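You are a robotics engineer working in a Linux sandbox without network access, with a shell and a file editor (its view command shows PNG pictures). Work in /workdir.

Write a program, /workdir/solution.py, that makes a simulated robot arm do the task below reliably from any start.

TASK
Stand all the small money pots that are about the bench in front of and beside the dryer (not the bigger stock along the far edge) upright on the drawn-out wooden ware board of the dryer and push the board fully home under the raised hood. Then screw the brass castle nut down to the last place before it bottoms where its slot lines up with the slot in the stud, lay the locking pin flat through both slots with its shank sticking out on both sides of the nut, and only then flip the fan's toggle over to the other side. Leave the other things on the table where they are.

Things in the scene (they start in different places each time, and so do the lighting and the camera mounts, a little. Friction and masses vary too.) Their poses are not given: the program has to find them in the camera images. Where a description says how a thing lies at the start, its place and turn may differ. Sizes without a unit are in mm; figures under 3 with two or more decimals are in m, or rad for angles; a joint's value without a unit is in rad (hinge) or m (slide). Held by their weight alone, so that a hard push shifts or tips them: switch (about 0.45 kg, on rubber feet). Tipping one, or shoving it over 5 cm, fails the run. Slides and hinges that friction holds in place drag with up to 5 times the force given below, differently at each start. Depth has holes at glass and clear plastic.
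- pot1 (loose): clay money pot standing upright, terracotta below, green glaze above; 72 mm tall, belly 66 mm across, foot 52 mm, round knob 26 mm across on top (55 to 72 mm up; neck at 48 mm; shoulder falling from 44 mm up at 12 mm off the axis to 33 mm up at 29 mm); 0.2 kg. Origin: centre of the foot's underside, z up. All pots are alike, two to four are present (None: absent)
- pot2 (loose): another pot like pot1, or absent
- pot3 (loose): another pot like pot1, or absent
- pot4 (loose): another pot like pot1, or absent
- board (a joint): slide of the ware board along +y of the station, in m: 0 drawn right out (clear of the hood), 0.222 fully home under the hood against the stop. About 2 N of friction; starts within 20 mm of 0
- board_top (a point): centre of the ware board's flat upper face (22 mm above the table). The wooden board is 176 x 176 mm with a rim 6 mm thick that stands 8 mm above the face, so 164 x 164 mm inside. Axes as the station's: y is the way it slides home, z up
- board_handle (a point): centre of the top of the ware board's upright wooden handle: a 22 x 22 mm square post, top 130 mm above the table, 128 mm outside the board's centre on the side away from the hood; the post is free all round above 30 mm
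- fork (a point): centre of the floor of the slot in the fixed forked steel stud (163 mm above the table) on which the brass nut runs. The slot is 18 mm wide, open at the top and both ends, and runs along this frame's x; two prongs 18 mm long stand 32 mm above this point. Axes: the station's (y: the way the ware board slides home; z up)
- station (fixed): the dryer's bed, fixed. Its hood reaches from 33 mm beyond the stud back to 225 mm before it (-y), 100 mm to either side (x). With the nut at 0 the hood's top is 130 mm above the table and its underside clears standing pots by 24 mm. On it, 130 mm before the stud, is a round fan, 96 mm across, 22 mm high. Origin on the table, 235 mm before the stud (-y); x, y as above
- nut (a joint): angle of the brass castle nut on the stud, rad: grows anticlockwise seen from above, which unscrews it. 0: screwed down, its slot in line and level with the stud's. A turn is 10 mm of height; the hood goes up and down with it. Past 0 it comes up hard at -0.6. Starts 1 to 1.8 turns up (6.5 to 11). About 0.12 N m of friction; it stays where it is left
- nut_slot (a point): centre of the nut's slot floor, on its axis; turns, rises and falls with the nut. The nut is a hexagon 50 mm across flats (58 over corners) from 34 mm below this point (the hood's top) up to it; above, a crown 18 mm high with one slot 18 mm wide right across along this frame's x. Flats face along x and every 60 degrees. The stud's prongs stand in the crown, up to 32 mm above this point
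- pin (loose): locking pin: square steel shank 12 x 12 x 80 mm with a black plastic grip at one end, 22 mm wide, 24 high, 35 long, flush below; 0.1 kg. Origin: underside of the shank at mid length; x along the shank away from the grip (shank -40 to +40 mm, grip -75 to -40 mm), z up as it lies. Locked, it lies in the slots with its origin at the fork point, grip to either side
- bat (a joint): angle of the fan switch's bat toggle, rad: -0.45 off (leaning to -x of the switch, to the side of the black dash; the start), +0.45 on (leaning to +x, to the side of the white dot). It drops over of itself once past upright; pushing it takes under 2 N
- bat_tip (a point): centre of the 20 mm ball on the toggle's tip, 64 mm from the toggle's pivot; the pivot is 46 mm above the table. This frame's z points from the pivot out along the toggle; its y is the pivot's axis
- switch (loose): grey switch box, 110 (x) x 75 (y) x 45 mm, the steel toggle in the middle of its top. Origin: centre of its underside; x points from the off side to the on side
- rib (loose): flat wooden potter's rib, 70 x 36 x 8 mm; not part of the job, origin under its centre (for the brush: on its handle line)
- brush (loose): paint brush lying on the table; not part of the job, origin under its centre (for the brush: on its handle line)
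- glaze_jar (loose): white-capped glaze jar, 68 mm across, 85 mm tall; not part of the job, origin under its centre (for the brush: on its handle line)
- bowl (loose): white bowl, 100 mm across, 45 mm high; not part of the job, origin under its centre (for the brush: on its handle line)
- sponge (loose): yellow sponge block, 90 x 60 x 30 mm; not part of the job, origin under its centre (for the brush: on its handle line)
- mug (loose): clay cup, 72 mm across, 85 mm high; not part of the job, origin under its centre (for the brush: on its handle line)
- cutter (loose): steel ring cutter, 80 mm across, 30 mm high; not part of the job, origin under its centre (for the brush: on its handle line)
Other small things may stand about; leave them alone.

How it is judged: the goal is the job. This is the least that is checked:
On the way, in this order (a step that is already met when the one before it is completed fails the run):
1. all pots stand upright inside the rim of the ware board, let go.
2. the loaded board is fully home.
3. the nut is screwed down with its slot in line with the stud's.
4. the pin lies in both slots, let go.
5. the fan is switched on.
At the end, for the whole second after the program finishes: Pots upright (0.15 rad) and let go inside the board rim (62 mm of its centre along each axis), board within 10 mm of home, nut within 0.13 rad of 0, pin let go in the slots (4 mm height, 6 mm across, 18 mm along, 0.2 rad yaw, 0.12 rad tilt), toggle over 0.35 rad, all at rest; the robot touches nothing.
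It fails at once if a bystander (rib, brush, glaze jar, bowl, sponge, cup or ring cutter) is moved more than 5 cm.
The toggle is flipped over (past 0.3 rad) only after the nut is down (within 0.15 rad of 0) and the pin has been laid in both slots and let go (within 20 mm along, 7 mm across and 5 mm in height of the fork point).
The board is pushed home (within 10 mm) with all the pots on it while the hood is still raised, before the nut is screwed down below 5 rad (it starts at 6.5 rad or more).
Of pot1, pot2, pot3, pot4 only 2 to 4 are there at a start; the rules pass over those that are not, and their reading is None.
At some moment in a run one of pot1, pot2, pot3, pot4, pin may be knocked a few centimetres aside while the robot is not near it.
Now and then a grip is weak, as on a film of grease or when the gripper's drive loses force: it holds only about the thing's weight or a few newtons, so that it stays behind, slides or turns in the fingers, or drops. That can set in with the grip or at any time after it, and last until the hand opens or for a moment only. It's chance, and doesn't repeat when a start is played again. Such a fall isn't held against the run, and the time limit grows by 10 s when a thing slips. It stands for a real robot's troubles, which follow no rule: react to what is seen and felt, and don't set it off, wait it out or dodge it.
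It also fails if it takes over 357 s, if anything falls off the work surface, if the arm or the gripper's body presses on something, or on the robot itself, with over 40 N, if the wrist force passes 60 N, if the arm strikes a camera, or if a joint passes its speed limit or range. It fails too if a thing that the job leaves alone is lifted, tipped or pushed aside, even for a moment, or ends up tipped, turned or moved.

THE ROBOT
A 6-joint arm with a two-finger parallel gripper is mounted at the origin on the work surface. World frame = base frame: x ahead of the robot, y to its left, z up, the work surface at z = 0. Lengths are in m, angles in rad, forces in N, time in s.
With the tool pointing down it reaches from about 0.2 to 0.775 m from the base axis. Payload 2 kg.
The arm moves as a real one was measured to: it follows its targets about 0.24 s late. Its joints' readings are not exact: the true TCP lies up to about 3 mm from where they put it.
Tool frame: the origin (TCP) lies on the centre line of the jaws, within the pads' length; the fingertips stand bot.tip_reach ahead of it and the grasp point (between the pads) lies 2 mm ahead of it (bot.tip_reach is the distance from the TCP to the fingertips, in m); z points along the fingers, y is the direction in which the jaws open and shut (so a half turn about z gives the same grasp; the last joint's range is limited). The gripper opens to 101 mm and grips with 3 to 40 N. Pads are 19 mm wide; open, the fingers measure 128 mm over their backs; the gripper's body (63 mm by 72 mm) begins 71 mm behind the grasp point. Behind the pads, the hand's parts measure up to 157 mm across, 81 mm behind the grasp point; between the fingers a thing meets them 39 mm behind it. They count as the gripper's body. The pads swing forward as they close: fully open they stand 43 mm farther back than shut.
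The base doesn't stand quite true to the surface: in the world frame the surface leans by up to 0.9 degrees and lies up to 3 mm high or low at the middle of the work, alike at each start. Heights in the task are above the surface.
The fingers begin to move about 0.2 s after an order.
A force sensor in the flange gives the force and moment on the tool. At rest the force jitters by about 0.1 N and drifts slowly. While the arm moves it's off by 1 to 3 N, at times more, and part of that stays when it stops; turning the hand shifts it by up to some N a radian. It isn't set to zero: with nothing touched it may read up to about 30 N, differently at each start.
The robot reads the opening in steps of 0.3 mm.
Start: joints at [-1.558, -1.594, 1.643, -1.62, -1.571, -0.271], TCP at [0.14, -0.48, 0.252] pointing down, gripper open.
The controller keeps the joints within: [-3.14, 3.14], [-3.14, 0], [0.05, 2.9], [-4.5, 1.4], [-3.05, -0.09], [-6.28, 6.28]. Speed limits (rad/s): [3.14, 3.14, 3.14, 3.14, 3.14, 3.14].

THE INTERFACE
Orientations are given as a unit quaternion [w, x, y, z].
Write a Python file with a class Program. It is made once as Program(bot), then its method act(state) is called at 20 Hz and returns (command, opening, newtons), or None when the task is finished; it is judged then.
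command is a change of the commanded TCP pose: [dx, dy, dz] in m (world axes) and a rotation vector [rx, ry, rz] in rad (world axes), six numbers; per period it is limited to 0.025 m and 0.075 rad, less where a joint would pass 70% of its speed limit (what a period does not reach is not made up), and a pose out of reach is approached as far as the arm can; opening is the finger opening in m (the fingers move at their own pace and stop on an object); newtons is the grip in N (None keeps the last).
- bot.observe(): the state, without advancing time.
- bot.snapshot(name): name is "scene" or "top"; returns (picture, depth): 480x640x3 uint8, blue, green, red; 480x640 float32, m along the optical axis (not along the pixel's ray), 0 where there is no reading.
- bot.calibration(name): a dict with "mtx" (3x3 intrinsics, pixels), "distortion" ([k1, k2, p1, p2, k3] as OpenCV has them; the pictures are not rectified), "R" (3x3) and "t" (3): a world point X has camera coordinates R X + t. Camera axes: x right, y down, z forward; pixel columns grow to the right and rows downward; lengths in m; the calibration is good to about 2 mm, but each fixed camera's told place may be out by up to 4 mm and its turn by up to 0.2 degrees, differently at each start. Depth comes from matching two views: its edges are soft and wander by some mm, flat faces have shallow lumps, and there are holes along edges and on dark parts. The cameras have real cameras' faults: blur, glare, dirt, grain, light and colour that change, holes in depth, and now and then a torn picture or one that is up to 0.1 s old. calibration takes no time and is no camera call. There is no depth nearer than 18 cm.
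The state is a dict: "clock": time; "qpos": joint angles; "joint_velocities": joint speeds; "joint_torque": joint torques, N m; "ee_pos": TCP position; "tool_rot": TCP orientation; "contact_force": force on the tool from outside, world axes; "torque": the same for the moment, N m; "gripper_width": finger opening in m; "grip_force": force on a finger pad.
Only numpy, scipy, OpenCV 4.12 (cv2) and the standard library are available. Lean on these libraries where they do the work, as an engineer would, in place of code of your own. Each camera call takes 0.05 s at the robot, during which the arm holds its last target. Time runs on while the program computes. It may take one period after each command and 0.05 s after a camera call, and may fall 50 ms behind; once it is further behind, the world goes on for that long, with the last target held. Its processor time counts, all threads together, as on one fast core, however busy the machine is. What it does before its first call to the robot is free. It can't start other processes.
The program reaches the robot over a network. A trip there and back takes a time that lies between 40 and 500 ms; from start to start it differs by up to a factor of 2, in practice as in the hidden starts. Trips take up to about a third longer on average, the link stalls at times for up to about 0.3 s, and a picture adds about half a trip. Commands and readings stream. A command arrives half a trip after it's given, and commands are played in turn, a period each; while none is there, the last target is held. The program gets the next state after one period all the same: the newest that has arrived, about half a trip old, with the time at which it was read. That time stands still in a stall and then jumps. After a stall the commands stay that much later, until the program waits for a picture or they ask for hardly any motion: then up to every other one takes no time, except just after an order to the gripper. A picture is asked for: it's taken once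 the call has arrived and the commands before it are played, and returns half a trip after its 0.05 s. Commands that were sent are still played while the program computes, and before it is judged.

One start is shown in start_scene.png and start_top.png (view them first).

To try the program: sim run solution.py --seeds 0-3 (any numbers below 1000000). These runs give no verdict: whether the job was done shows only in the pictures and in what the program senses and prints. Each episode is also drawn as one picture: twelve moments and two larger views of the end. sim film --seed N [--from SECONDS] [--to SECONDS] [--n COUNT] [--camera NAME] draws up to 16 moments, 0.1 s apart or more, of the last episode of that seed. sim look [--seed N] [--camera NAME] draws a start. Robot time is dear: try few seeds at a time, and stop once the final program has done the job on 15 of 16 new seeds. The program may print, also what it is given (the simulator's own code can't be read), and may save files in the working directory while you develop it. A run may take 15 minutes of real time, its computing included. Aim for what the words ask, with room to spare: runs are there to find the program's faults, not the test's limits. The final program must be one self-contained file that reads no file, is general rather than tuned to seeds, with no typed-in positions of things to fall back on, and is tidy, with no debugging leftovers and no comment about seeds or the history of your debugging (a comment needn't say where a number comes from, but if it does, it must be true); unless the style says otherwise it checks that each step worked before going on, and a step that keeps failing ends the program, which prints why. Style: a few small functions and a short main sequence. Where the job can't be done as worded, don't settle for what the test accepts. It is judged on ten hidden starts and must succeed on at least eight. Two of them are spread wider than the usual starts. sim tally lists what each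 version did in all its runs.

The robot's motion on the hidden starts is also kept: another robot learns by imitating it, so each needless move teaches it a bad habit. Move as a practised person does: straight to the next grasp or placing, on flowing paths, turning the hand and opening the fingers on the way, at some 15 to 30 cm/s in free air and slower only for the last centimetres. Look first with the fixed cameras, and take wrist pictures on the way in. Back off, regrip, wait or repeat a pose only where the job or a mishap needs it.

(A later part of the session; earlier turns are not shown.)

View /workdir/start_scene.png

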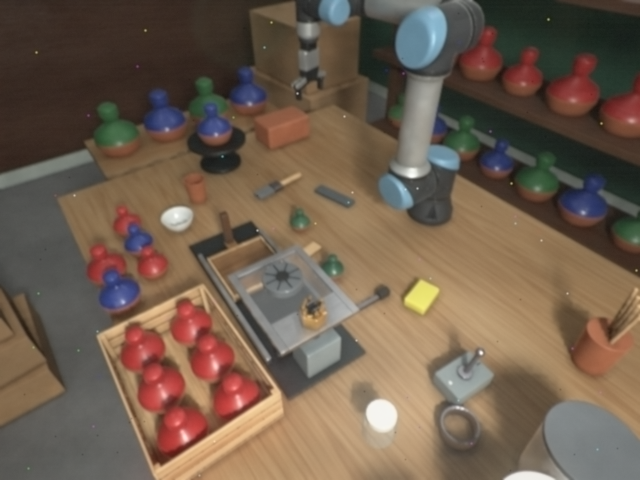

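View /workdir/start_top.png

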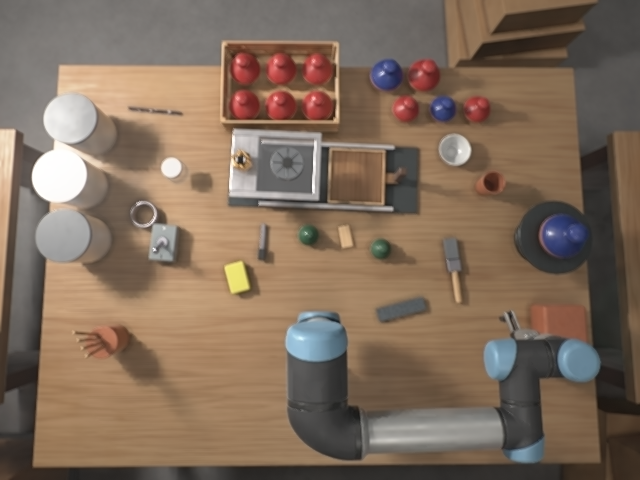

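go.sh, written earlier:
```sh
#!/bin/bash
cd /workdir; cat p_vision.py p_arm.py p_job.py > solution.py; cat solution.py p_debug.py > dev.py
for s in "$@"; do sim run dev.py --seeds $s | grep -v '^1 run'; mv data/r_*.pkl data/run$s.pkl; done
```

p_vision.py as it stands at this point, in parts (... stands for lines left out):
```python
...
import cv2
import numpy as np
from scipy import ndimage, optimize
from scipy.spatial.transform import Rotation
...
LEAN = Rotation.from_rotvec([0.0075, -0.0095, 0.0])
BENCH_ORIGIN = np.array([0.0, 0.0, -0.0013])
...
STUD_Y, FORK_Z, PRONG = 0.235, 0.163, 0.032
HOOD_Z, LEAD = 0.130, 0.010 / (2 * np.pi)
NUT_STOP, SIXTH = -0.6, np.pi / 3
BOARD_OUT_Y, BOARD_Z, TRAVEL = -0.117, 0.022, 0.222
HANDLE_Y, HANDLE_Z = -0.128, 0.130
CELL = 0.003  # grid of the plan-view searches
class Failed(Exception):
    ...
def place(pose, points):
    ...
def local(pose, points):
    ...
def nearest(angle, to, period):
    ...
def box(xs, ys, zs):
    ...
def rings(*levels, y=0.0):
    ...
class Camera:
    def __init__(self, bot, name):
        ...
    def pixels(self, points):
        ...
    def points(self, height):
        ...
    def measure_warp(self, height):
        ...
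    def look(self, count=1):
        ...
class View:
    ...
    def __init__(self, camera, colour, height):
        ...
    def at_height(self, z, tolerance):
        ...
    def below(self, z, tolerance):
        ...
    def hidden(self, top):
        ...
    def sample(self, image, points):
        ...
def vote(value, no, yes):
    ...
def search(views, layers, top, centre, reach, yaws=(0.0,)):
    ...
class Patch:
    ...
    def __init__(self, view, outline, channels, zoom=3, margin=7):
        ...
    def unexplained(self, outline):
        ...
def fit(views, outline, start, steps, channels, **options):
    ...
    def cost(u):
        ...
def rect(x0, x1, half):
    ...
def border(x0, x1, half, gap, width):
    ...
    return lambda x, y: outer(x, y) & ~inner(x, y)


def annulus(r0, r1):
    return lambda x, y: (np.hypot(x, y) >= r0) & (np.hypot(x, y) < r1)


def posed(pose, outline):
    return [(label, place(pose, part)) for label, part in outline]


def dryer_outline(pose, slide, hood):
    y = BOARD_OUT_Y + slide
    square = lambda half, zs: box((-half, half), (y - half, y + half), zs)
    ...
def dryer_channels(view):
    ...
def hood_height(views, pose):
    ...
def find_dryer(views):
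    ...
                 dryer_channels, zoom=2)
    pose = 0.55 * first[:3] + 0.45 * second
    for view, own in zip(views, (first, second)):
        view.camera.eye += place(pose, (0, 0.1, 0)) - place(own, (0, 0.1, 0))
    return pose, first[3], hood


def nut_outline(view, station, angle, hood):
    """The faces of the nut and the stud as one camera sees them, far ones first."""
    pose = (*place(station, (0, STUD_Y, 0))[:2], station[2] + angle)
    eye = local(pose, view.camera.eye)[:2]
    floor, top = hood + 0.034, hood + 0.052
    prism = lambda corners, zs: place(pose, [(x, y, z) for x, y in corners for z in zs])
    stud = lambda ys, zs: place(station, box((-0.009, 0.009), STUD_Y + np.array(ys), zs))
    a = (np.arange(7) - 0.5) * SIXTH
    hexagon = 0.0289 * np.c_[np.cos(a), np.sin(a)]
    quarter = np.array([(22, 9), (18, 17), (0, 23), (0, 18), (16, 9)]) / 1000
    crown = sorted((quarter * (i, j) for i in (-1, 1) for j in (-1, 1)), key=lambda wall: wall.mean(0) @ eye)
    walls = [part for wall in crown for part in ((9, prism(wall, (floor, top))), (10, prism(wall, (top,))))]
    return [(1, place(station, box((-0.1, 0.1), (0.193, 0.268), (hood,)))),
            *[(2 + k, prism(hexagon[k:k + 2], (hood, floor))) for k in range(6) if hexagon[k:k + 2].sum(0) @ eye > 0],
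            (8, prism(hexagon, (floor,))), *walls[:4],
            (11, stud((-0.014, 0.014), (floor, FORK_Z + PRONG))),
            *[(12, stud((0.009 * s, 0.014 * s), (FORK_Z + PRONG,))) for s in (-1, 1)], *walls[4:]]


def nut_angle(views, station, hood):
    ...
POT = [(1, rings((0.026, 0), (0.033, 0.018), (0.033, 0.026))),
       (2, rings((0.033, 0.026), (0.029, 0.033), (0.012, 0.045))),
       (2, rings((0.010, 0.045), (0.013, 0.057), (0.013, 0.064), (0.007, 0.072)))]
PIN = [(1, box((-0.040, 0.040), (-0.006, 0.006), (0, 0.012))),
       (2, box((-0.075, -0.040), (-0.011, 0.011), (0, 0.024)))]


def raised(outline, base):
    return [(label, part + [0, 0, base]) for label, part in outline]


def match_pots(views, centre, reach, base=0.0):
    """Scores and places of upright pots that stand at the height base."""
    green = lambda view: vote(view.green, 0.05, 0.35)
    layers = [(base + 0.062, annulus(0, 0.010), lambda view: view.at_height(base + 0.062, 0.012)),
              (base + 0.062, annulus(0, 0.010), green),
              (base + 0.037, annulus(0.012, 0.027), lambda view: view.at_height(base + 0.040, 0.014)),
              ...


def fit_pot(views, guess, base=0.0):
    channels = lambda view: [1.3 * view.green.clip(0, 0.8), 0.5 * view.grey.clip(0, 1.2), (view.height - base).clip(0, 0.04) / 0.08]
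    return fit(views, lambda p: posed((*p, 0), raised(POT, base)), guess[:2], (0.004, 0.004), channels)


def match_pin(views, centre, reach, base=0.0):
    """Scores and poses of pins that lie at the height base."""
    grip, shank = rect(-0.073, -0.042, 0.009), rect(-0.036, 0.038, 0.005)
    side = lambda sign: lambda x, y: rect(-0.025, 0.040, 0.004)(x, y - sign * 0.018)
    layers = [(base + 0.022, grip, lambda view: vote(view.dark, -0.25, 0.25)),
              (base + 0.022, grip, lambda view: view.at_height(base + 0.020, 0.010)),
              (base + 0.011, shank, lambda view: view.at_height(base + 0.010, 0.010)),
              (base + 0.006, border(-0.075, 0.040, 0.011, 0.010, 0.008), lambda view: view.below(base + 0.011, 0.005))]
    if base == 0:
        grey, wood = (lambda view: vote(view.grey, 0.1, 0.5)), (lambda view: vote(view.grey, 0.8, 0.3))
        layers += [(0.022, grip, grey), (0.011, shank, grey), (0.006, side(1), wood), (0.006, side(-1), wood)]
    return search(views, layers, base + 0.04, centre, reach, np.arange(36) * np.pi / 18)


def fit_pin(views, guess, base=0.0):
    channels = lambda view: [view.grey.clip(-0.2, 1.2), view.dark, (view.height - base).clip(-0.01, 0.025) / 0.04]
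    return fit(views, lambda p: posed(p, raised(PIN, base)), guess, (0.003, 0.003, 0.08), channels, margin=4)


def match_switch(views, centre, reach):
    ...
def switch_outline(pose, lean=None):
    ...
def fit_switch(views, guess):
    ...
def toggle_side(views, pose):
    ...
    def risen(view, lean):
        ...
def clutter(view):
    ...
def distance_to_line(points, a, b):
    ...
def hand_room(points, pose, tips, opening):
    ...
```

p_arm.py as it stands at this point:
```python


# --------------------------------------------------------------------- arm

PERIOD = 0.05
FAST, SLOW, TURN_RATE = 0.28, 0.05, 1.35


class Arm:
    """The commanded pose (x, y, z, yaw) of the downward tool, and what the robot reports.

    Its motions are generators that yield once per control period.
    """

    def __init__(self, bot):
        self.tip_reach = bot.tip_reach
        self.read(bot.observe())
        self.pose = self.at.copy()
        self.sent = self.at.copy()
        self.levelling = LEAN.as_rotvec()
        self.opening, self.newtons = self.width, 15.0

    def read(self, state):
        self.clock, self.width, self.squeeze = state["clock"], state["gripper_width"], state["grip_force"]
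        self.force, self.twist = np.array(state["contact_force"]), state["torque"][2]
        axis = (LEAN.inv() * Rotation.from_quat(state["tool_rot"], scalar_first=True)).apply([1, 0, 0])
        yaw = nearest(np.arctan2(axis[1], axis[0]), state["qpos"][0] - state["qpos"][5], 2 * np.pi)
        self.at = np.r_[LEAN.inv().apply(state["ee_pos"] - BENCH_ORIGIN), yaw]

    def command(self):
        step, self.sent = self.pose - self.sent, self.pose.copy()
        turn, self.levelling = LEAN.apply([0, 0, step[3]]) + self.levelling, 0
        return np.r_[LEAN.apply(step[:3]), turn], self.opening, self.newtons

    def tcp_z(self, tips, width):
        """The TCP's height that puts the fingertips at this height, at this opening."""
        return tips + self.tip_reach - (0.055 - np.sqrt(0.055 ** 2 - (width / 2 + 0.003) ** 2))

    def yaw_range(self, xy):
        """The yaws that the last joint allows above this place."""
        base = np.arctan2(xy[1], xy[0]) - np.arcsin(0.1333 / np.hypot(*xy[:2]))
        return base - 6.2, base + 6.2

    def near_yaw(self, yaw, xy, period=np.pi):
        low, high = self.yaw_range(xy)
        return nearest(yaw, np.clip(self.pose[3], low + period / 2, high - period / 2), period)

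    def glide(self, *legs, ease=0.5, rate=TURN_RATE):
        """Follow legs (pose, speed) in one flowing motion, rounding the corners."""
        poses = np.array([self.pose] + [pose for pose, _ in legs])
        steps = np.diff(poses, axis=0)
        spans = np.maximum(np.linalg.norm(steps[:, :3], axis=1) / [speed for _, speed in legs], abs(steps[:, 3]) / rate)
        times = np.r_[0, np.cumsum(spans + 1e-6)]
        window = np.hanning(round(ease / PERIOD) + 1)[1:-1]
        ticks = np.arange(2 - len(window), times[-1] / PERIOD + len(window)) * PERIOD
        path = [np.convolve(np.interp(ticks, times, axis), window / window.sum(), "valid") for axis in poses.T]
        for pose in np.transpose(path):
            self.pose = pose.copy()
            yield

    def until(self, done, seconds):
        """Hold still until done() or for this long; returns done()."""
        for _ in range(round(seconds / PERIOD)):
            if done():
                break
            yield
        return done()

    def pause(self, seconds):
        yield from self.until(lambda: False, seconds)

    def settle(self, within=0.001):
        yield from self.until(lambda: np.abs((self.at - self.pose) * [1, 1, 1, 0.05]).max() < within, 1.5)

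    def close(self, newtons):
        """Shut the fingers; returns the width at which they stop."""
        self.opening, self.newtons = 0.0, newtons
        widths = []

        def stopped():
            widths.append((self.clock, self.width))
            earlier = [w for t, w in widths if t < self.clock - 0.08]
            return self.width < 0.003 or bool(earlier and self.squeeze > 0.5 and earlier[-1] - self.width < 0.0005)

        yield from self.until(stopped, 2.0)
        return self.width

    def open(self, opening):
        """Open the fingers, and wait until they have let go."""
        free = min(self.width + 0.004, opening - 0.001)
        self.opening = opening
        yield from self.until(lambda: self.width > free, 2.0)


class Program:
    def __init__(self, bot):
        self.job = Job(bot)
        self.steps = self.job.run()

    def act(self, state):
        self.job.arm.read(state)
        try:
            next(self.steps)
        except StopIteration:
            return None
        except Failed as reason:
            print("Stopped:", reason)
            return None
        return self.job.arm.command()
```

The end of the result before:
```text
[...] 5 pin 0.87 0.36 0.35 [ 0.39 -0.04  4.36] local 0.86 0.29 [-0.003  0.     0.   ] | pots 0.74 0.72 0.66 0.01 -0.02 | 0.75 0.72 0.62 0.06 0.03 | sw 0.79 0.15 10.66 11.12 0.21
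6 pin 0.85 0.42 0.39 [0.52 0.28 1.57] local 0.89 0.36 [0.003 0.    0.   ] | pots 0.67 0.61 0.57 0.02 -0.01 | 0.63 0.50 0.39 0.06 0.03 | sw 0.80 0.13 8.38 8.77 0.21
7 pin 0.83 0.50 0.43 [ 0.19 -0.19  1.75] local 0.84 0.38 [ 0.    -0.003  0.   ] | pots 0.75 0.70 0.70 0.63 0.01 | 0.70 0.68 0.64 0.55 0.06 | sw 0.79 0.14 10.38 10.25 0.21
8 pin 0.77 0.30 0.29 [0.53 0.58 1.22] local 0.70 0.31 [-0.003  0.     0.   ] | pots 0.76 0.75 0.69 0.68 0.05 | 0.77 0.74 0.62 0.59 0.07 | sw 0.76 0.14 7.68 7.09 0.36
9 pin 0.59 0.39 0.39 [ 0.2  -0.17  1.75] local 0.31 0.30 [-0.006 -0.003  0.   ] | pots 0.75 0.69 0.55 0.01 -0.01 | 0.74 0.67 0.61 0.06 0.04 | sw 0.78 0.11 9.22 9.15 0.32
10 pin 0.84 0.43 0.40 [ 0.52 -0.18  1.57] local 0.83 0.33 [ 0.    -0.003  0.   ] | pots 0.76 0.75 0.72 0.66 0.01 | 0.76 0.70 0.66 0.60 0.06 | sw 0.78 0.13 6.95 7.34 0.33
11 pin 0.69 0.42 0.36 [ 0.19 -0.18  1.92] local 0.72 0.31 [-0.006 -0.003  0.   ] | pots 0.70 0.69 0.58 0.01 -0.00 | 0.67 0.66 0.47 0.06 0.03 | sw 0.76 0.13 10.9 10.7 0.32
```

```bash
cd /workdir; python3 - <<'E'
s=open('p_vision.py').read()
s=s.replace("def match_pin(views, centre, reach, base=0.0):","def match_pin(views, centre, reach, base=0.0, yaws=np.arange(36) * np.pi / 18):").replace("centre, reach, np.arange(36) * np.pi / 18)","centre, reach, yaws)")
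s=s.replace("""    channels = lambda view: [1.3 * view.green.clip(0, 0.8), 0.5 * view.grey.clip(0, 1.2), (view.height - base).clip(0, 0.04) / 0.08]
    return fit(views, lambda p: posed((*p, 0), raised(POT, base)), guess[:2], (0.004, 0.004), channels)
""","""    \"\"\"The centre of a pot's foot.\"\"\"
    channels = lambda view: [view.green.clip(0, 0.6), 0.25 * view.grey.clip(0, 1.2)]
    return np.r_[fit(views, lambda p: posed((*p, 0), POT, base), guess[:2], (0.004, 0.004), channels), base]
""")
s=s.replace('''def raised(outline, base):
    return [(label, part + [0, 0, base]) for label, part in outline]


''','')
s=s.replace("""def posed(pose, outline):
    return [(label, place(pose, part)) for label, part in outline]""","""def posed(pose, outline, base=0.0):
    return [(label, place(pose, part) + [0, 0, base]) for label, part in outline]""")
s=s.replace("""    channels = lambda view: [view.grey.clip(-0.2, 1.2), view.dark, (view.height - base).clip(-0.01, 0.025) / 0.04]
    return fit(views, lambda p: posed(p, raised(PIN, base)), guess, (0.003, 0.003, 0.08), channels, margin=4)
""","""    \"\"\"The pin's (x, y, yaw, height of its underside).\"\"\"
    channels = lambda view: [view.grey.clip(-0.2, 1.2), view.dark, (view.height - base).clip(-0.01, 0.025) / 0.04]
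    return np.r_[fit(views, lambda p: posed(p, PIN, base), guess, (0.003, 0.003, 0.08), channels, margin=4), base]


def points_near(view, pose, xs, half, lowest):
    \"\"\"The seen points above the height lowest, in a strip along the pose's x axis, in its frame.\"\"\"
    high = ~view.hole & (view.height > lowest)
    points = local(pose, view.camera.points(view.height)[high])
    return points[rect(*xs, half)(points[:, 0], points[:, 1])]


def pin_held_level(view, pin):
    \"\"\"Whether the far half of the shank is where it would be on a level pin.\"\"\"
    shank = points_near(view, pin, (0.005, 0.045), 0.015, pin[3] - 0.014)
    print('level', len(shank), np.percentile(shank[:, 2], [20, 80]) - pin[3] if len(shank) else 0)
    return (shank[:, 2] < pin[3] + 0.025).sum() > 25


def pin_seated(view, pin):
    \"\"\"Whether the pin's grip is beside the nut, as low as only lying in both slots lets it be.\"\"\"
    grip = points_near(view, pin, (-0.095, -0.036), 0.025, FORK_Z + 0.008)
    if len(grip) < 40:
        return False
    x, y, _ = np.median(grip, 0)
    print('seated', len(grip), round(x, 4), round(y, 4), round(np.percentile(grip[:, 2], 80), 4))
    return abs(x + 0.056) < 0.013 and abs(y) < 0.010 and abs(np.percentile(grip[:, 2], 80) - FORK_Z - 0.024) < 0.008
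""")
s=s.replace('''def nut_outline(''','''def board_slide(views, station, hood):
    """How far the board has gone in."""
    slides = np.arange(0, TRAVEL + 0.002, 0.003)
    patches = [Patch(view, dryer_outline(station, 0, hood), dryer_channels, zoom=1) for view in views]
    return min(slides, key=lambda s: sum(patch.unexplained(dryer_outline(station, s, hood)) for patch in patches))


def nut_outline(''')
open('p_vision.py','w').write(s)

s=open('p_arm.py').read()
a=s.index("    def glide"); b=s.index("    def until")
s=s[:a]+'''    def glide(self, *legs, ease=0.5, rate=TURN_RATE):
        """Follow legs (pose, speed) in one flowing motion, rounding the corners."""
        poses = np.array([self.pose] + [pose for pose, _ in legs])
        steps = np.diff(poses, axis=0)
        turns, swings = abs(steps[:, 3]), abs(np.diff(np.arctan2(poses[:, 1], poses[:, 0])))
        spans = np.max([np.linalg.norm(steps[:, :3], axis=1) / [speed for _, speed in legs],
                        turns / rate, (turns + swings) / JOINT_RATE], 0)
        times = np.r_[0, np.cumsum(spans + 1e-6)]
        window = np.hanning(round(ease / PERIOD) + 1)[1:-1]
        ticks = np.arange(2 - len(window), times[-1] / PERIOD + len(window)) * PERIOD
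        path = [np.convolve(np.interp(ticks, times, axis), window / window.sum(), "valid") for axis in poses.T]
        for pose in np.transpose(path):
            self.pose = pose.copy()
            yield

    def unless(self, stop, *motions):
        """Make the motions in turn, breaking off if stop(); returns whether they were finished."""
        for motion in motions:
            for _ in motion:
                if stop():
                    return False
                yield
        return True

    def lower(self, goal, speed=0.2, within=0.003):
        """Go down to the goal, slowly at the end; backs up and returns False if something is in the way."""
        rest = self.force[2]
        near = goal + up(np.clip(self.pose[2] - goal[2], 0, 0.015))
        if (yield from self.unless(lambda: self.force[2] > rest + 9, self.glide((near, speed), (goal, min(speed, SLOW))),
                                   self.settle(within))):
            return True
        yield from self.glide((np.r_[self.pose[:2], self.at[2], self.pose[3]], FAST), ease=0.1)
        return False

    def rise(self, height):
        yield from self.glide((self.pose + up(height), FAST))

'''+s[b:]
s=s.replace("FAST, SLOW, TURN_RATE = 0.28, 0.05, 1.35\n",'''FAST, SLOW = 0.28, 0.06  # m/s
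TURN_RATE, JOINT_RATE = 1.4, 2.0  # rad/s, of the hand and of the last joint


def up(height):
    return np.array([0, 0, height, 0.0])
''')
s=s.replace('''    def settle(self, within=0.001):
        yield from self.until(lambda: np.abs((self.at - self.pose) * [1, 1, 1, 0.05]).max() < within, 1.5)
''','''    def settle(self, within):
        """Wait until the hand has caught up with its commanded pose."""
        yield from self.until(lambda: np.abs((self.at - self.pose) * [1, 1, 1, 0.2]).max() < within, 1.5)
''')
s=s.replace('''        free = min(self.width + 0.004, opening - 0.001)
        self.opening = opening
        yield from self.until(lambda: self.width > free, 2.0)
''','''        free = min(self.width + 0.003, opening - 0.001)
        self.opening = opening
        yield from self.until(lambda: self.width > free, 2.0)

    def centre_jaws(self, width, rest):
        """Shift along the jaws until they hold a fixed thing of this width evenly; returns the shift."""
        along = place((0, 0, self.pose[3]), (0, 1, 0))
        push = (self.force - rest) @ along
        gap = np.clip(self.width - width, 0, 0.02) / 2 * np.sign(push) if abs(push) > 8 else 0
        shift = along * ((self.at - self.pose)[:3] @ along + gap)
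        print('centre', round(self.width, 4), round(push, 1), (shift * 1000).round(1))
        yield from self.glide((self.pose + np.r_[shift, 0], 0.03), ease=0.2)
        if np.linalg.norm(shift) > 0.0015:
            yield from self.pause(0.35)
        return shift[:2]
''')
a=s.index("class Program"); prog=s[a:]; s=s[:a].rstrip()+"\n"
open('p_arm.py','w').write(s)
open('p_prog.py','w').write("\n\n"+prog)
E
cat > p_job.py <<'E'


# --------------------------------------------------------------------- job

KNOB, POST, FLATS, PIN_GRIP = 0.025, 0.022, 0.050, 0.022  # widths between the jaws
KNOB_TIPS, POT_OPENING, NUT_OPENING = 0.052, 0.056, 0.074
BENCH = (0.45, 0.0), (0.32, 0.65)  # centre and reach of the part of the bench that is searched
TRIES = 4


def orbit(track):
    """The fixed axis, and the hand's offset from it, from (yaw, x + iy) samples of a hand that turns with a nut."""
    yaws, places = np.array(track).T
    turns = np.exp(1j * yaws)
    spread = turns - turns.mean()
    offset = np.vdot(spread, places - places.mean()) / (np.vdot(spread, spread).real + 0.03)
    return places.mean() - offset * turns.mean(), offset


class Job:
    """What is known of the scene, and the steps of the job."""

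    def __init__(self, bot):
        self.arm = Arm(bot)
        self.top, self.scene = Camera(bot, "top"), Camera(bot, "scene")
        self.lookout = self.arm.pose.copy()
        self.loose, self.loaded, self.pot_count = [], [], 2

    def run(self):
        self.survey()
        yield from self.load_pots()
        yield from self.retry("the board does not go home", self.push_board, self.refind_board)
        yield from self.reach_nut()
        yield from self.retry("the nut does not screw down", self.screw_nut, tries=TRIES + 2)
        yield from self.retry("the pin does not lie in the slots", self.lay_pin, self.refind_pin, tries=TRIES + 1)
        yield from self.retry("the toggle does not go over", self.flip_toggle)
        print("Done.")

    def retry(self, trouble, step, recover=None, tries=TRIES):
        for attempt in range(tries):
            if attempt and recover:
                yield from recover()
            if (yield from step()):
                return
            print(f"{self.arm.clock:.1f} s: {trouble} yet")
        raise Failed(trouble)

    # ---- knowing the scene

    def look(self):
        return [self.top.look(2), self.scene.look(2)]

    def survey(self):
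        for _ in range(TRIES):
            views = self.look()
            self.station, self.slide, self.hood = find_dryer(views)
            score, pose = match_switch(views, *BENCH)[0]
            if score > 0.35 and self.see_pots(views) and self.see_pin(views):
                break
        else:
            raise Failed("the pots, the pin and the switch are not all to be seen")
        self.nut = nut_angle(views, self.station, self.hood)
        self.switch = fit_switch(views, pose)
        self.switch[2] += np.pi * (toggle_side(views, self.switch) > 0)
        self.pin_start = self.pin.copy()
        self.clutter = clutter(views[0])
        for a, b, radius in [(pot, pot, 0.042) for pot in self.loose] + [(*place(self.pin, PIN_AXIS), 0.018)]:
            self.clutter = self.clutter[distance_to_line(self.clutter, a, b) > radius]
        print('survey', self.station.round(4), round(self.slide, 4), round(self.nut, 2), round((self.hood - HOOD_Z) / LEAD, 2), len(self.loose))

    def see(self, found, what):
        """Look until found(views): from where the hand is, then with the arm out of the way."""
        if found(self.look()):
            return
        yield from self.travel(self.lookout)
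        if not any(found(self.look()) for _ in range(2)):
            raise Failed(f"{what} cannot be found")

    def on_dryer(self, x, y, z=0.0):
        return place(self.station, (x, y, z))

    def support(self, point):
        """The height of what a thing at this place stands on."""
        x, y, _ = local(self.station, (*point[:2], 0))
        if abs(x) < 0.10 and 0.010 < y < 0.268:
            return self.hood
        return BOARD_Z if abs(x) < 0.11 and abs(y - BOARD_OUT_Y - self.slide) < 0.10 else 0.0

    def shift_scene(self, shift):
        """Move all that was seen by what touch says the cameras are out by."""
        for points in (self.station, self.switch, self.pin, self.pin_start, self.top.eye, self.scene.eye,
                       self.clutter, *self.loaded):
            points[..., :2] += shift

    def obstacles(self):
        handle = box((-0.011, 0.011), BOARD_OUT_Y + self.slide + HANDLE_Y + np.array([-0.011, 0.011]), (HANDLE_Z,))
        hood = box(np.linspace(-0.1, 0.1, 21), np.linspace(0.010, 0.268, 27), (self.hood,))
        nut = rings((0.029, FORK_Z + PRONG), y=STUD_Y)
        pots = [rings((0.033, 0.035), (0.013, 0.072)) + pot for pot in self.loose + self.loaded]
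        return np.vstack([self.clutter, place(self.station, np.vstack([handle, hood, nut])), *pots])

    def route(self, goal, hang=0.017, radius=0.06):
        """Legs of the lowest arch to the goal that clears everything, with a load hanging this far below the TCP."""
        poses = np.linspace(self.arm.pose, goal, 2 + int(np.linalg.norm((goal - self.arm.pose)[:2]) / 0.02))
        points = self.obstacles()
        points = points[distance_to_line(points, poses[0], goal) < radius]
        clear = [points[np.linalg.norm(points[:, :2] - pose[:2], axis=1) < radius, 2].max(initial=0.01) for pose in poses]
        poses[:, 2] = np.maximum(poses[:, 2], np.array(clear) + hang + 0.03)
        profile = np.float32([*enumerate(poses[:, 2]), (0, -1), (len(poses) - 1, -1)])
        arch = np.sort(cv2.convexHull(profile, returnPoints=False).ravel())[:-2]
        return [(pose, FAST) for pose in (*poses[arch], goal)]

    def travel(self, goal, opening=None):
        """Take the empty hand to the goal, setting the fingers once it is under way."""
        arm, start = self.arm, self.arm.pose[:2].copy()
        for _ in arm.glide(*self.route(goal)):
            if opening is not None and np.linalg.norm(arm.pose[:2] - start) > 0.02:
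                arm.opening = opening
            yield
        arm.opening = arm.opening if opening is None else opening

    # ---- pots

    def slots(self):
        """The four places on the board, far ones first."""
        return [self.on_dryer(0.040 * i, BOARD_OUT_Y + self.slide + 0.040 * j, BOARD_Z)
                for i, j in ((1, 1), (1, -1), (-1, -1), (-1, 1))]

    def see_pots(self, views):
        """Take stock of the pots; returns whether all of them are seen."""
        areas = ((0.0, *BENCH), (BOARD_Z, self.on_dryer(0, BOARD_OUT_Y), 0.13), (self.hood, self.on_dryer(0, 0.13), 0.14))
        found = [(score, pose, base) for base, centre, reach in areas for score, pose in match_pots(views, centre, reach, base)
                 if score > 0.36 / len(views) and self.support(pose) == base]
        pots = []
        for _, pose, base in sorted(found, key=lambda match: -match[0]):
            if len(pots) < 4 and all(np.linalg.norm(pot[:2] - pose[:2]) > 0.05 for pot in pots):
                pots.append(fit_pot(views, pose, base))
        print('pots', [round(float(f[0]), 2) for f in found], [(local(self.station, p) * 1000 - [0, (BOARD_OUT_Y + self.slide) * 1000, 0]).round().tolist() for p in pots])
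        if len(pots) < self.pot_count:
            return False
        in_slot = lambda pot: pot[2] == BOARD_Z and min(abs(pot - slot).max() for slot in self.slots()) < 0.017
        self.loaded, self.loose = [pot for pot in pots if in_slot(pot)], [pot for pot in pots if not in_slot(pot)]
        self.pot_count = len(pots)
        return True

    def load_pots(self):
        """Load the pots; ends above the board's handle, having seen them all on the board."""
        mishaps = 0
        while self.loose:
            if not (yield from self.load_pot()):
                mishaps += 1
                print(f"{self.arm.clock:.1f} s: a pot did not get to the board")
                if mishaps > TRIES:
                    raise Failed("the pots do not get to the board")
                yield from self.arm.open(POT_OPENING)
                yield from self.arm.rise(max(0.2 - self.arm.pose[2], 0.03))
                yield from self.see(self.see_pots, "a pot")
            if not self.loose:
                yield from self.travel(self.handle_grasp() + up(0.05))
                if not self.see_pots([self.top.look()]) or self.loose:
                    yield from self.see(self.see_pots, "a pot")

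    def load_pot(self):
        arm = self.arm
        gaps = lambda point, pots: [np.linalg.norm(point[:2] - pot[:2]) for pot in pots]
        pot = self.loose.pop(np.argmin(np.array(gaps(arm.pose, self.loose)) - [pot[2] * 100 for pot in self.loose]))
        free = [slot for slot in self.slots() if min(gaps(slot, self.loaded), default=1) > 0.04]
        slot = free[np.argmin(gaps(pot, free))] if pot[2] == BOARD_Z else free[-len(self.loose) - 1]
        yaw = arm.near_yaw(self.station[2] + np.pi / 2, slot)
        if not (yield from self.pick_pot(pot, yaw)):
            return False
        goal = np.r_[slot[:2], arm.tcp_z(BOARD_Z + KNOB_TIPS + 0.001, KNOB), yaw]
        legs = self.route(goal + up(0.02), arm.tcp_z(KNOB_TIPS, KNOB), 0.055)
        dropped = lambda: arm.width < KNOB - 0.010
        if not (yield from arm.unless(dropped, arm.glide(*legs, (goal, SLOW)), arm.settle(0.002))):
            return False
        self.loaded.append(slot)
        yield from arm.open(POT_OPENING)
        return True

    def pot_grasp(self, pot, yaw):
        """The grasp on the knob that is turned least from yaw and leaves the hand room."""
        points, tips = self.obstacles(), pot[2] + KNOB_TIPS
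        points = points[distance_to_line(points, pot, pot) < 0.12]
        merit = lambda a: min(hand_room(points, (*pot[:2], a), tips, POT_OPENING), 0.02) - 0.003 * abs(a - yaw)
        return np.r_[pot[:2], self.arm.tcp_z(tips, KNOB), max(yaw + np.arange(-6, 7) * np.pi / 12, key=merit)]

    def spot_pot(self, pot):
        """Where the pot under the hand stands now, or None."""
        for count in (1, 2):
            views = [self.scene.look(count)]
            found = [(score, pose) for score, pose in match_pots(views, pot, 0.09, pot[2])
                     if all(np.linalg.norm(pose[:2] - other[:2]) > 0.04 for other in self.loose + self.loaded)]
            score, pose = found[0] if found else (0, pot)
            seen = fit_pot(views, pose, pot[2])
            print('spot', round(float(score), 2), ((seen - pot)[:2] * 1000).round(1))
            if score > 0.12 and np.linalg.norm(seen - pot) < 0.008:
                return pot
        return seen if score > 0.3 else None

    def pick_pot(self, pot, yaw):
        yield from self.travel(self.pot_grasp(pot, yaw) + up(0.08), POT_OPENING)
        seen = self.spot_pot(pot)
        if seen is None:
            return False
        grasp = self.pot_grasp(seen, yaw)
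        if seen is not pot:
            yield from self.travel(grasp + up(0.06))
        return (yield from self.arm.lower(grasp, within=0.008)) and abs((yield from self.arm.close(13)) - KNOB) < 0.006

    # ---- board

    def handle_grasp(self):
        post = self.on_dryer(0, BOARD_OUT_Y + self.slide + HANDLE_Y - 0.002)
        return np.r_[post[:2], self.arm.tcp_z(HANDLE_Z - 0.024, POST), self.arm.near_yaw(self.station[2] + np.pi / 2, post)]

    def push_board(self):
        """Push by the handle with a light grip, which gives when the board meets its stop."""
        arm, grasp = self.arm, self.handle_grasp()
        if np.linalg.norm((arm.pose - grasp)[:2]) > 0.002:
            yield from self.travel(grasp + up(0.05), 0.05)
        if not (yield from arm.lower(grasp)):
            return False
        rest = arm.force
        if not -0.004 < (yield from arm.close(11)) - POST < 0.02:
            return False
        self.shift_scene((yield from arm.centre_jaws(POST, rest)))
        ahead = np.r_[place((0, 0, self.station[2]), (0, 1, 0)), 0]
        to_go = TRAVEL - self.slide
        home = arm.pose + ahead * to_go
        drags = [0.0]

        def stopped():
            drag = (rest - arm.force) @ ahead[:3]
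            if 0.015 < (home - arm.at) @ ahead < to_go - 0.005:
                drags.append(drag)
            return drag > max(np.median(drags) + 6, 10 if len(drags) > 20 else 15)

        legs = [(home - ahead * min(short, to_go), speed) for short, speed in ((0.02, 0.16), (0.003, 0.04), (-0.010, 0.012))]
        yield from arm.unless(lambda: stopped() or arm.width < POST - 0.006, arm.glide(*legs), arm.pause(0.5))
        print('home', round((arm.at - home) @ ahead, 4), stopped(), np.median(drags).round(1), arm.width)
        if not stopped() or (home - arm.at) @ ahead > 0.006:
            return False
        self.slide = TRAVEL
        self.loaded = []
        yield from arm.open(0.05)
        return True

    def refind_board(self):
        yield from self.arm.open(0.05)
        yield from self.arm.rise(0.27 - self.arm.pose[2])
        self.slide = board_slide(self.look(), self.station, self.hood)
        self.loaded = self.slots()
        print('slide', self.slide)

    # ---- nut

    def nut_grasp(self):
        """A grasp on the flats, with the wrist wound back as far as the turning still to do needs."""
        stud = self.on_dryer(0, STUD_Y)
        low, high = self.arm.yaw_range(stud)
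        wound = min(max(low + self.nut - NUT_STOP + 0.9, self.arm.pose[3]), high - SIXTH / 2)
        yaw = nearest(self.station[2] + self.nut + SIXTH / 2, wound, SIXTH)
        return np.r_[stud[:2], self.arm.tcp_z(HOOD_Z + self.nut * LEAD + 0.019, FLATS), yaw]

    def reach_nut(self):
        yield from self.travel(self.nut_grasp() + up(0.05), NUT_OPENING)
        if not (yield from self.arm.lower(self.nut_grasp(), 0.12)):
            raise Failed("the hand does not get down round the nut")

    def grip_nut(self, grasp):
        arm = self.arm
        if np.abs(grasp - arm.pose).max() > 1e-4:
            yield from arm.glide((grasp, SLOW), ease=0.3)
        yield from arm.settle(0.003)
        rest = arm.force, arm.twist
        yield from arm.close(10)
        yield from arm.centre_jaws(FLATS, rest[0])
        arm.newtons = 24
        return rest

    def screw_nut(self):
        """Run the nut down until it bottoms, then turn it back to where the slots line up."""
        arm = self.arm
        bottomed = yield from self.run_nut_down()
        yield from arm.open(0.064)
        if not bottomed:
            return False
        self.nut, self.hood = NUT_STOP, HOOD_Z
        grasp = self.nut_grasp()
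        grasp[3] = nearest(grasp[3], arm.pose[3] + 0.2, SIXTH)
        yield from self.grip_nut(grasp)
        yield from arm.glide((arm.pose - NUT_STOP * np.array([0, 0, LEAD, 1]), FAST), rate=1.0)
        yield from arm.settle(0.002)
        print('nut width', arm.width)
        on_flats = abs(arm.width - FLATS) < 0.001
        self.nut = 0.0 if on_flats else NUT_STOP / 2
        yield from arm.open(NUT_OPENING if on_flats else 0.064)
        return on_flats

    def run_nut_down(self):
        """Turn until the nut bottoms (True), or the grip slips or the wrist runs out (False).

        The hand follows the circle that the nut leads it on, which also shows where the stud really is.
        """
        arm = self.arm
        force, twist = yield from self.grip_nut(self.nut_grasp())
        zero, low = arm.pose[3] - self.nut, arm.yaw_range(arm.pose)[0]
        track, rate, tightest, idle = [], 0.0, arm.width, 0
        while arm.twist - twist < 0.9 and arm.width < tightest + 0.003 and idle < 12:
            tightest = min(tightest, arm.width)
            if arm.width < tightest + 0.001:
                self.nut = arm.at[3] - zero
                track.append((arm.at[3], complex(*(arm.at[:2] + (arm.force - force)[:2] / 40000))))
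            axis, offset = orbit(track[-120:])
            rate = min(rate + 0.08, TURN_RATE, 0.35 + 3 * max(arm.pose[3] - zero - NUT_STOP - 0.2, 0), 4 * (arm.pose[3] - low))
            idle += rate < 0.05
            arm.pose[2:] -= np.array([LEAD, 1]) * rate * PERIOD
            aim = axis + offset * np.exp(1j * arm.pose[3])
            arm.pose[:2] += np.clip([aim.real, aim.imag] - arm.pose[:2], -0.0005, 0.0005)
            yield
        print('stop', round(self.nut, 3), round(arm.twist - twist, 2), tightest, arm.width)
        if len(track) > 40:
            print('axis', (([axis.real, axis.imag] - self.on_dryer(0, STUD_Y)[:2]) * 1000).round(1), abs(offset))
            self.shift_scene([axis.real, axis.imag] - self.on_dryer(0, STUD_Y)[:2])
        self.nut += np.pi * (self.nut < NUT_STOP - 0.3)
        return arm.twist - twist >= 0.9

    # ---- pin

    def see_pin(self, views):
        """Find the pin on the bench or, failing that, on the hood or the nut."""
        stud = self.on_dryer(0, STUD_Y)
        for base, centre, reach in ((0.0, (0.42, 0.15), (0.27, 0.5)), (self.hood, stud, 0.16), (FORK_Z, stud, 0.04)):
            score, pose = match_pin(views, centre, reach, base)[0]
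            print('see pin', base, round(float(score), 2), pose.round(3))
            if score > 0.5 and (base == FORK_Z or self.support(pose) == base):
                self.pin = fit_pin(views, pose, base)
                return True
        return False

    def refind_pin(self):
        yield from self.arm.open(0.044)
        yield from self.arm.rise(max(0.2 - self.arm.pose[2], 0.04))
        yield from self.see(self.see_pin, "the pin")

    def spot_pin(self):
        """Check on the pin under the hand; returns whether it is seen."""
        pin = self.pin
        views = [self.scene.look()]
        score, pose = match_pin(views, pin, 0.02, pin[3], pin[2] + np.linspace(-0.3, 0.3, 5))[0]
        seen = fit_pin(views, pose, pin[3])
        print('spot pin', round(float(score), 2), (seen - pin).round(4))
        if score > 0.25 and np.linalg.norm(place(seen, PIN_AXIS) - place(pin, PIN_AXIS), axis=1).max() < 0.009:
            return True
        views = [self.scene.look(2)]
        score, pose = match_pin(views, pin, 0.09, pin[3])[0]
        self.pin = fit_pin(views, pose, pin[3])
        print('moved pin', round(float(score), 2), (self.pin - pin).round(4))
        return score > 0.5

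    def pin_grasp(self):
        """(grasp, opening, place along the pin): on its grip, or on the shank if the grip is hemmed in."""
        points, tips = self.obstacles(), self.pin[3] + 0.004
        points = points[distance_to_line(points, self.pin, self.pin) < 0.16]

        def room(along, opening, width):
            pose = (*place(self.pin, (along, 0, 0))[:2], self.pin[2])
            return min(hand_room(points, pose, tips, opening), (opening - width) / 2, 0.011)

        holds = [(along, opening, PIN_GRIP) for along in (-0.055, -0.050, -0.046) for opening in (0.045, 0.039, 0.033)]
        if max(room(*hold) for hold in holds) < 0.004:
            holds = [(along, 0.028, 0.012) for along in np.arange(-0.025, 0.031, 0.01)]
        along, opening, width = hold = max(holds, key=lambda hold: room(*hold))
        print('hold', hold, room(*hold))
        if room(*hold) < 0:
            raise Failed("there is no room for the fingers beside the pin")
        xy = place(self.pin, (along, 0, 0))[:2]
        return np.r_[xy, self.arm.tcp_z(tips, width), self.arm.near_yaw(self.pin[2], xy)], opening, along

    def holding(self, pin, grasp, along):
        """The hand's pose that brings the pin, taken from self.pin with this grasp, to the given pose."""
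        return np.r_[place(pin, (along, 0, 0))[:2], grasp[2] + pin[3] - self.pin[3], grasp[3] + pin[2] - self.pin[2]]

    def lay_pin(self):
        """Lay the pin in the slots; ends above the toggle, having seen it lie there."""
        arm = self.arm
        grasp, opening, along = self.pin_grasp()
        yield from self.travel(grasp + up(0.11), opening)
        believed = self.pin
        if not self.spot_pin():
            return False
        if self.pin is not believed:
            grasp, opening, along = self.pin_grasp()
            yield from self.travel(grasp + up(0.06), opening)
        if not ((yield from arm.lower(grasp, within=0.005)) and 0.008 < (yield from arm.close(25)) < 0.028):
            return False
        heading = self.pin[2] + arm.near_yaw(self.station[2], self.on_dryer(0, STUD_Y)) - grasp[3]
        locked = np.r_[self.on_dryer(0, STUD_Y)[:2], heading, FORK_Z]
        if along > -0.04 or not (yield from self.insert_pin(locked, self.holding(locked, grasp, min(along, -0.050)))):
            yield from self.put_pin_down(grasp, along)
            return False
        yield from arm.open(0.04)
        yield from self.travel(self.toggle_push()[0] + up(0.06), 0.0)
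        return any(pin_seated(self.scene.look(), locked) for _ in range(2))

    def insert_pin(self, locked, goal):
        arm, hover = self.arm, PRONG + 0.028
        legs = self.route(goal + up(hover), goal[2] - FORK_Z, 0.09)
        return ((yield from arm.unless(lambda: arm.width < 0.008, arm.glide(*legs), arm.settle(0.01)))
                and any(pin_held_level(self.scene.look(), locked + [0, 0, 0, hover]) for _ in range(2))
                and (yield from arm.lower(goal + up(0.0015), 0.05, 0.0015)))

    def put_pin_down(self, grasp, along):
        """Lay a badly held pin on a clear spot, swinging down about its tip in case it hangs."""
        arm = self.arm
        if arm.width < 0.008:
            return
        points = self.obstacles()
        spots = [np.r_[self.pin_start[:2] + (x, y), self.pin[2], 0.004] for x, y, _ in box(*[np.linspace(-0.08, 0.08, 5)] * 2, (0,))]
        spot = max(spots, key=lambda spot: min(distance_to_line(points, *place(spot, PIN_AXIS)).min(), 0.06)
                   - 0.05 * np.linalg.norm((spot - self.pin_start)[:2]))
        length = 0.040 - along
        arc = [self.holding(spot, grasp, 0.040 - length * np.cos(a)) + up(length * np.sin(a)) for a in np.linspace(1.5, 0, 6)]
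        yield from arm.glide(*self.route(arc[0] + up(0.02), grasp[2] - self.pin[3] + length, 0.09))
        arm.newtons, rest = 6, arm.force[2]
        yield from arm.unless(lambda: arm.force[2] > rest + 12, arm.glide(*[(pose, 0.08) for pose in arc]), arm.settle(0.003))

    # ---- toggle

    def toggle_push(self):
        """Where the shut fingers start and end the push that takes the toggle past upright."""
        start, end = place(self.switch, [(-0.062, 0, 0), (-0.005, 0, 0)])[:, :2]
        rest = self.arm.tcp_z(0.094, 0.0), self.arm.near_yaw(self.switch[2], start)
        return np.r_[start, rest], np.r_[end, rest]

    def flip_toggle(self):
        arm = self.arm
        start, end = self.toggle_push()
        away = (start + end) / 2 + up(0.07)
        yield from arm.glide((start + up(0.06), FAST), (start, 0.15), (end, 0.07), ease=0.4)
        yield from arm.glide((away, 0.2))
        yield from arm.settle(0.02)
        views = [self.scene.look()]
        if toggle_side(views, self.switch) > 0.3:
            return True
        views = [self.scene.look(2)]
        self.switch = fit_switch(views, self.switch)
        return toggle_side(views, self.switch) > 0.3
E
sed -i 's/^PIN = \[/PIN_AXIS = [(-0.072, 0, 0), (0.040, 0, 0)]\nPIN = [/' p_vision.py
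sed -i 's/p_job.py >/p_job.py p_prog.py >/' go.sh; ./go.sh 0 9
```

```text
seed 0: ran (5.58 s, 1.12 s of it while the program computed)
  peaks (forces smoothed over 0.04 s; joint_speed as a share of its limit): {'wrist_N': 0.91, 'joint_speed': 0.26}
  printed:
    pots [0.53, 0.26] [[-177.0, 60.0, 0.0], [-174.0, 263.0, 0.0]]
    see pin 0.0 0.85 [0.456 0.303 0.   ]
    survey [ 0.5928 -0.0309  0.0834] 0.0058 8.99 9.45 2
    Traceback (most recent call last):
      File "/workdir/dev.py", line 1066, in act
        try: r = _P.act(s, st)
                 ~~~~~~^^^^^^^
      File "/workdir/dev.py", line 1043, in act
        next(self.steps)
        ~~~~^^^^^^^^^^^^
      File "/workdir/dev.py", line 614, in run
        yield from self.load_pots()
      File "/workdir/dev.py", line 733, in load_pots
        if not (yield from self.load_pot()):
                ^^^^^^^^^^^^^^^^^^^^^^^^^^
      File "/workdir/dev.py", line 753, in load_pot
        if not (yield from self.pick_pot(pot, yaw)):
                ^^^^^^^^^^^^^^^^^^^^^^^^^^^^^^^^^^
      File "/workdir/dev.py", line 786, in pick_pot
        seen = self.spot_pot(pot)
      File "/workdir/dev.py", line 775, in spot_pot
        found = [(score, pose) for score, pose in match_pots(views, pot, 0.09, pot[2])
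                                                  ~~~~~~~~~~^^^^^^^^^^^^^^^^^^^^^^^^^^
      File "/workdir/dev.py", line 345, in match_pots
        return search(views, layers, base + 0.072, centre, reach)
      File "/workdir/dev.py", line 162, in search
        votes = np.array([cv2.matchTemplate(plan, mask / mask.sum(), cv2.TM_CCORR) for plan, mask in zip(plans, masks)])
                          ~~~~~~~~~~~~~~~~~^^^^^^^^^^^^^^^^^^^^^^^^^^^^^^^^^^^^^^^
    cv2.error: OpenCV(4.12.0) /io/opencv/modules/imgproc/src/templmatch.cpp:1168: error: (-215:Assertion failed) (depth == CV_8U || depth == CV_32F) && type == _templ.type() && _img.dims() <= 2 in function 'matchTemplate'
    
seed 0 drawn, picture: /workdir/pics/film_18_0.png
seed 9: ran (5.46 s, 1.23 s of it while the program computed)
  peaks (forces smoothed over 0.04 s; joint_speed as a share of its limit): {'wrist_N': 0.86, 'joint_speed': 0.21}
  printed:
    pots [0.75, 0.7, 0.45] [[-197.0, -57.0, 0.0], [-201.0, 144.0, 0.0], [-85.0, -383.0, 0.0]]
    see pin 0.0 0.57 [0.438 0.195 0.349]
    survey [0.6153 0.0879 0.0585] 0.0037 9.17 9.44 3
    Traceback (most recent call last):
      File "/workdir/dev.py", line 1066, in act
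        try: r = _P.act(s, st)
                 ~~~~~~^^^^^^^
      File "/workdir/dev.py", line 1043, in act
        next(self.steps)
        ~~~~^^^^^^^^^^^^
      File "/workdir/dev.py", line 614, in run
        yield from self.load_pots()
      File "/workdir/dev.py", line 733, in load_pots
        if not (yield from self.load_pot()):
                ^^^^^^^^^^^^^^^^^^^^^^^^^^
      File "/workdir/dev.py", line 753, in load_pot
        if not (yield from self.pick_pot(pot, yaw)):
                ^^^^^^^^^^^^^^^^^^^^^^^^^^^^^^^^^^
      File "/workdir/dev.py", line 786, in pick_pot
        seen = self.spot_pot(pot)
      File "/workdir/dev.py", line 775, in spot_pot
        found = [(score, pose) for score, pose in match_pots(views, pot, 0.09, pot[2])
                                                  ~~~~~~~~~~^^^^^^^^^^^^^^^^^^^^^^^^^^
      File "/workdir/dev.py", line 345, in match_pots
        return search(views, layers, base + 0.072, centre, reach)
      File "/workdir/dev.py", line 162, in search
        votes = np.array([cv2.matchTemplate(plan, mask / mask.sum(), cv2.TM_CCORR) for plan, mask in zip(plans, masks)])
                          ~~~~~~~~~~~~~~~~~^^^^^^^^^^^^^^^^^^^^^^^^^^^^^^^^^^^^^^^
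    cv2.error: OpenCV(4.12.0) /io/opencv/modules/imgproc/src/templmatch.cpp:1168: error: (-215:Assertion failed) (depth == CV_8U || depth == CV_32F) && type == _templ.type() && _img.dims() <= 2 in function 'matchTemplate'
    
seed 9 drawn, picture: /workdir/pics/film_19_9.png
```

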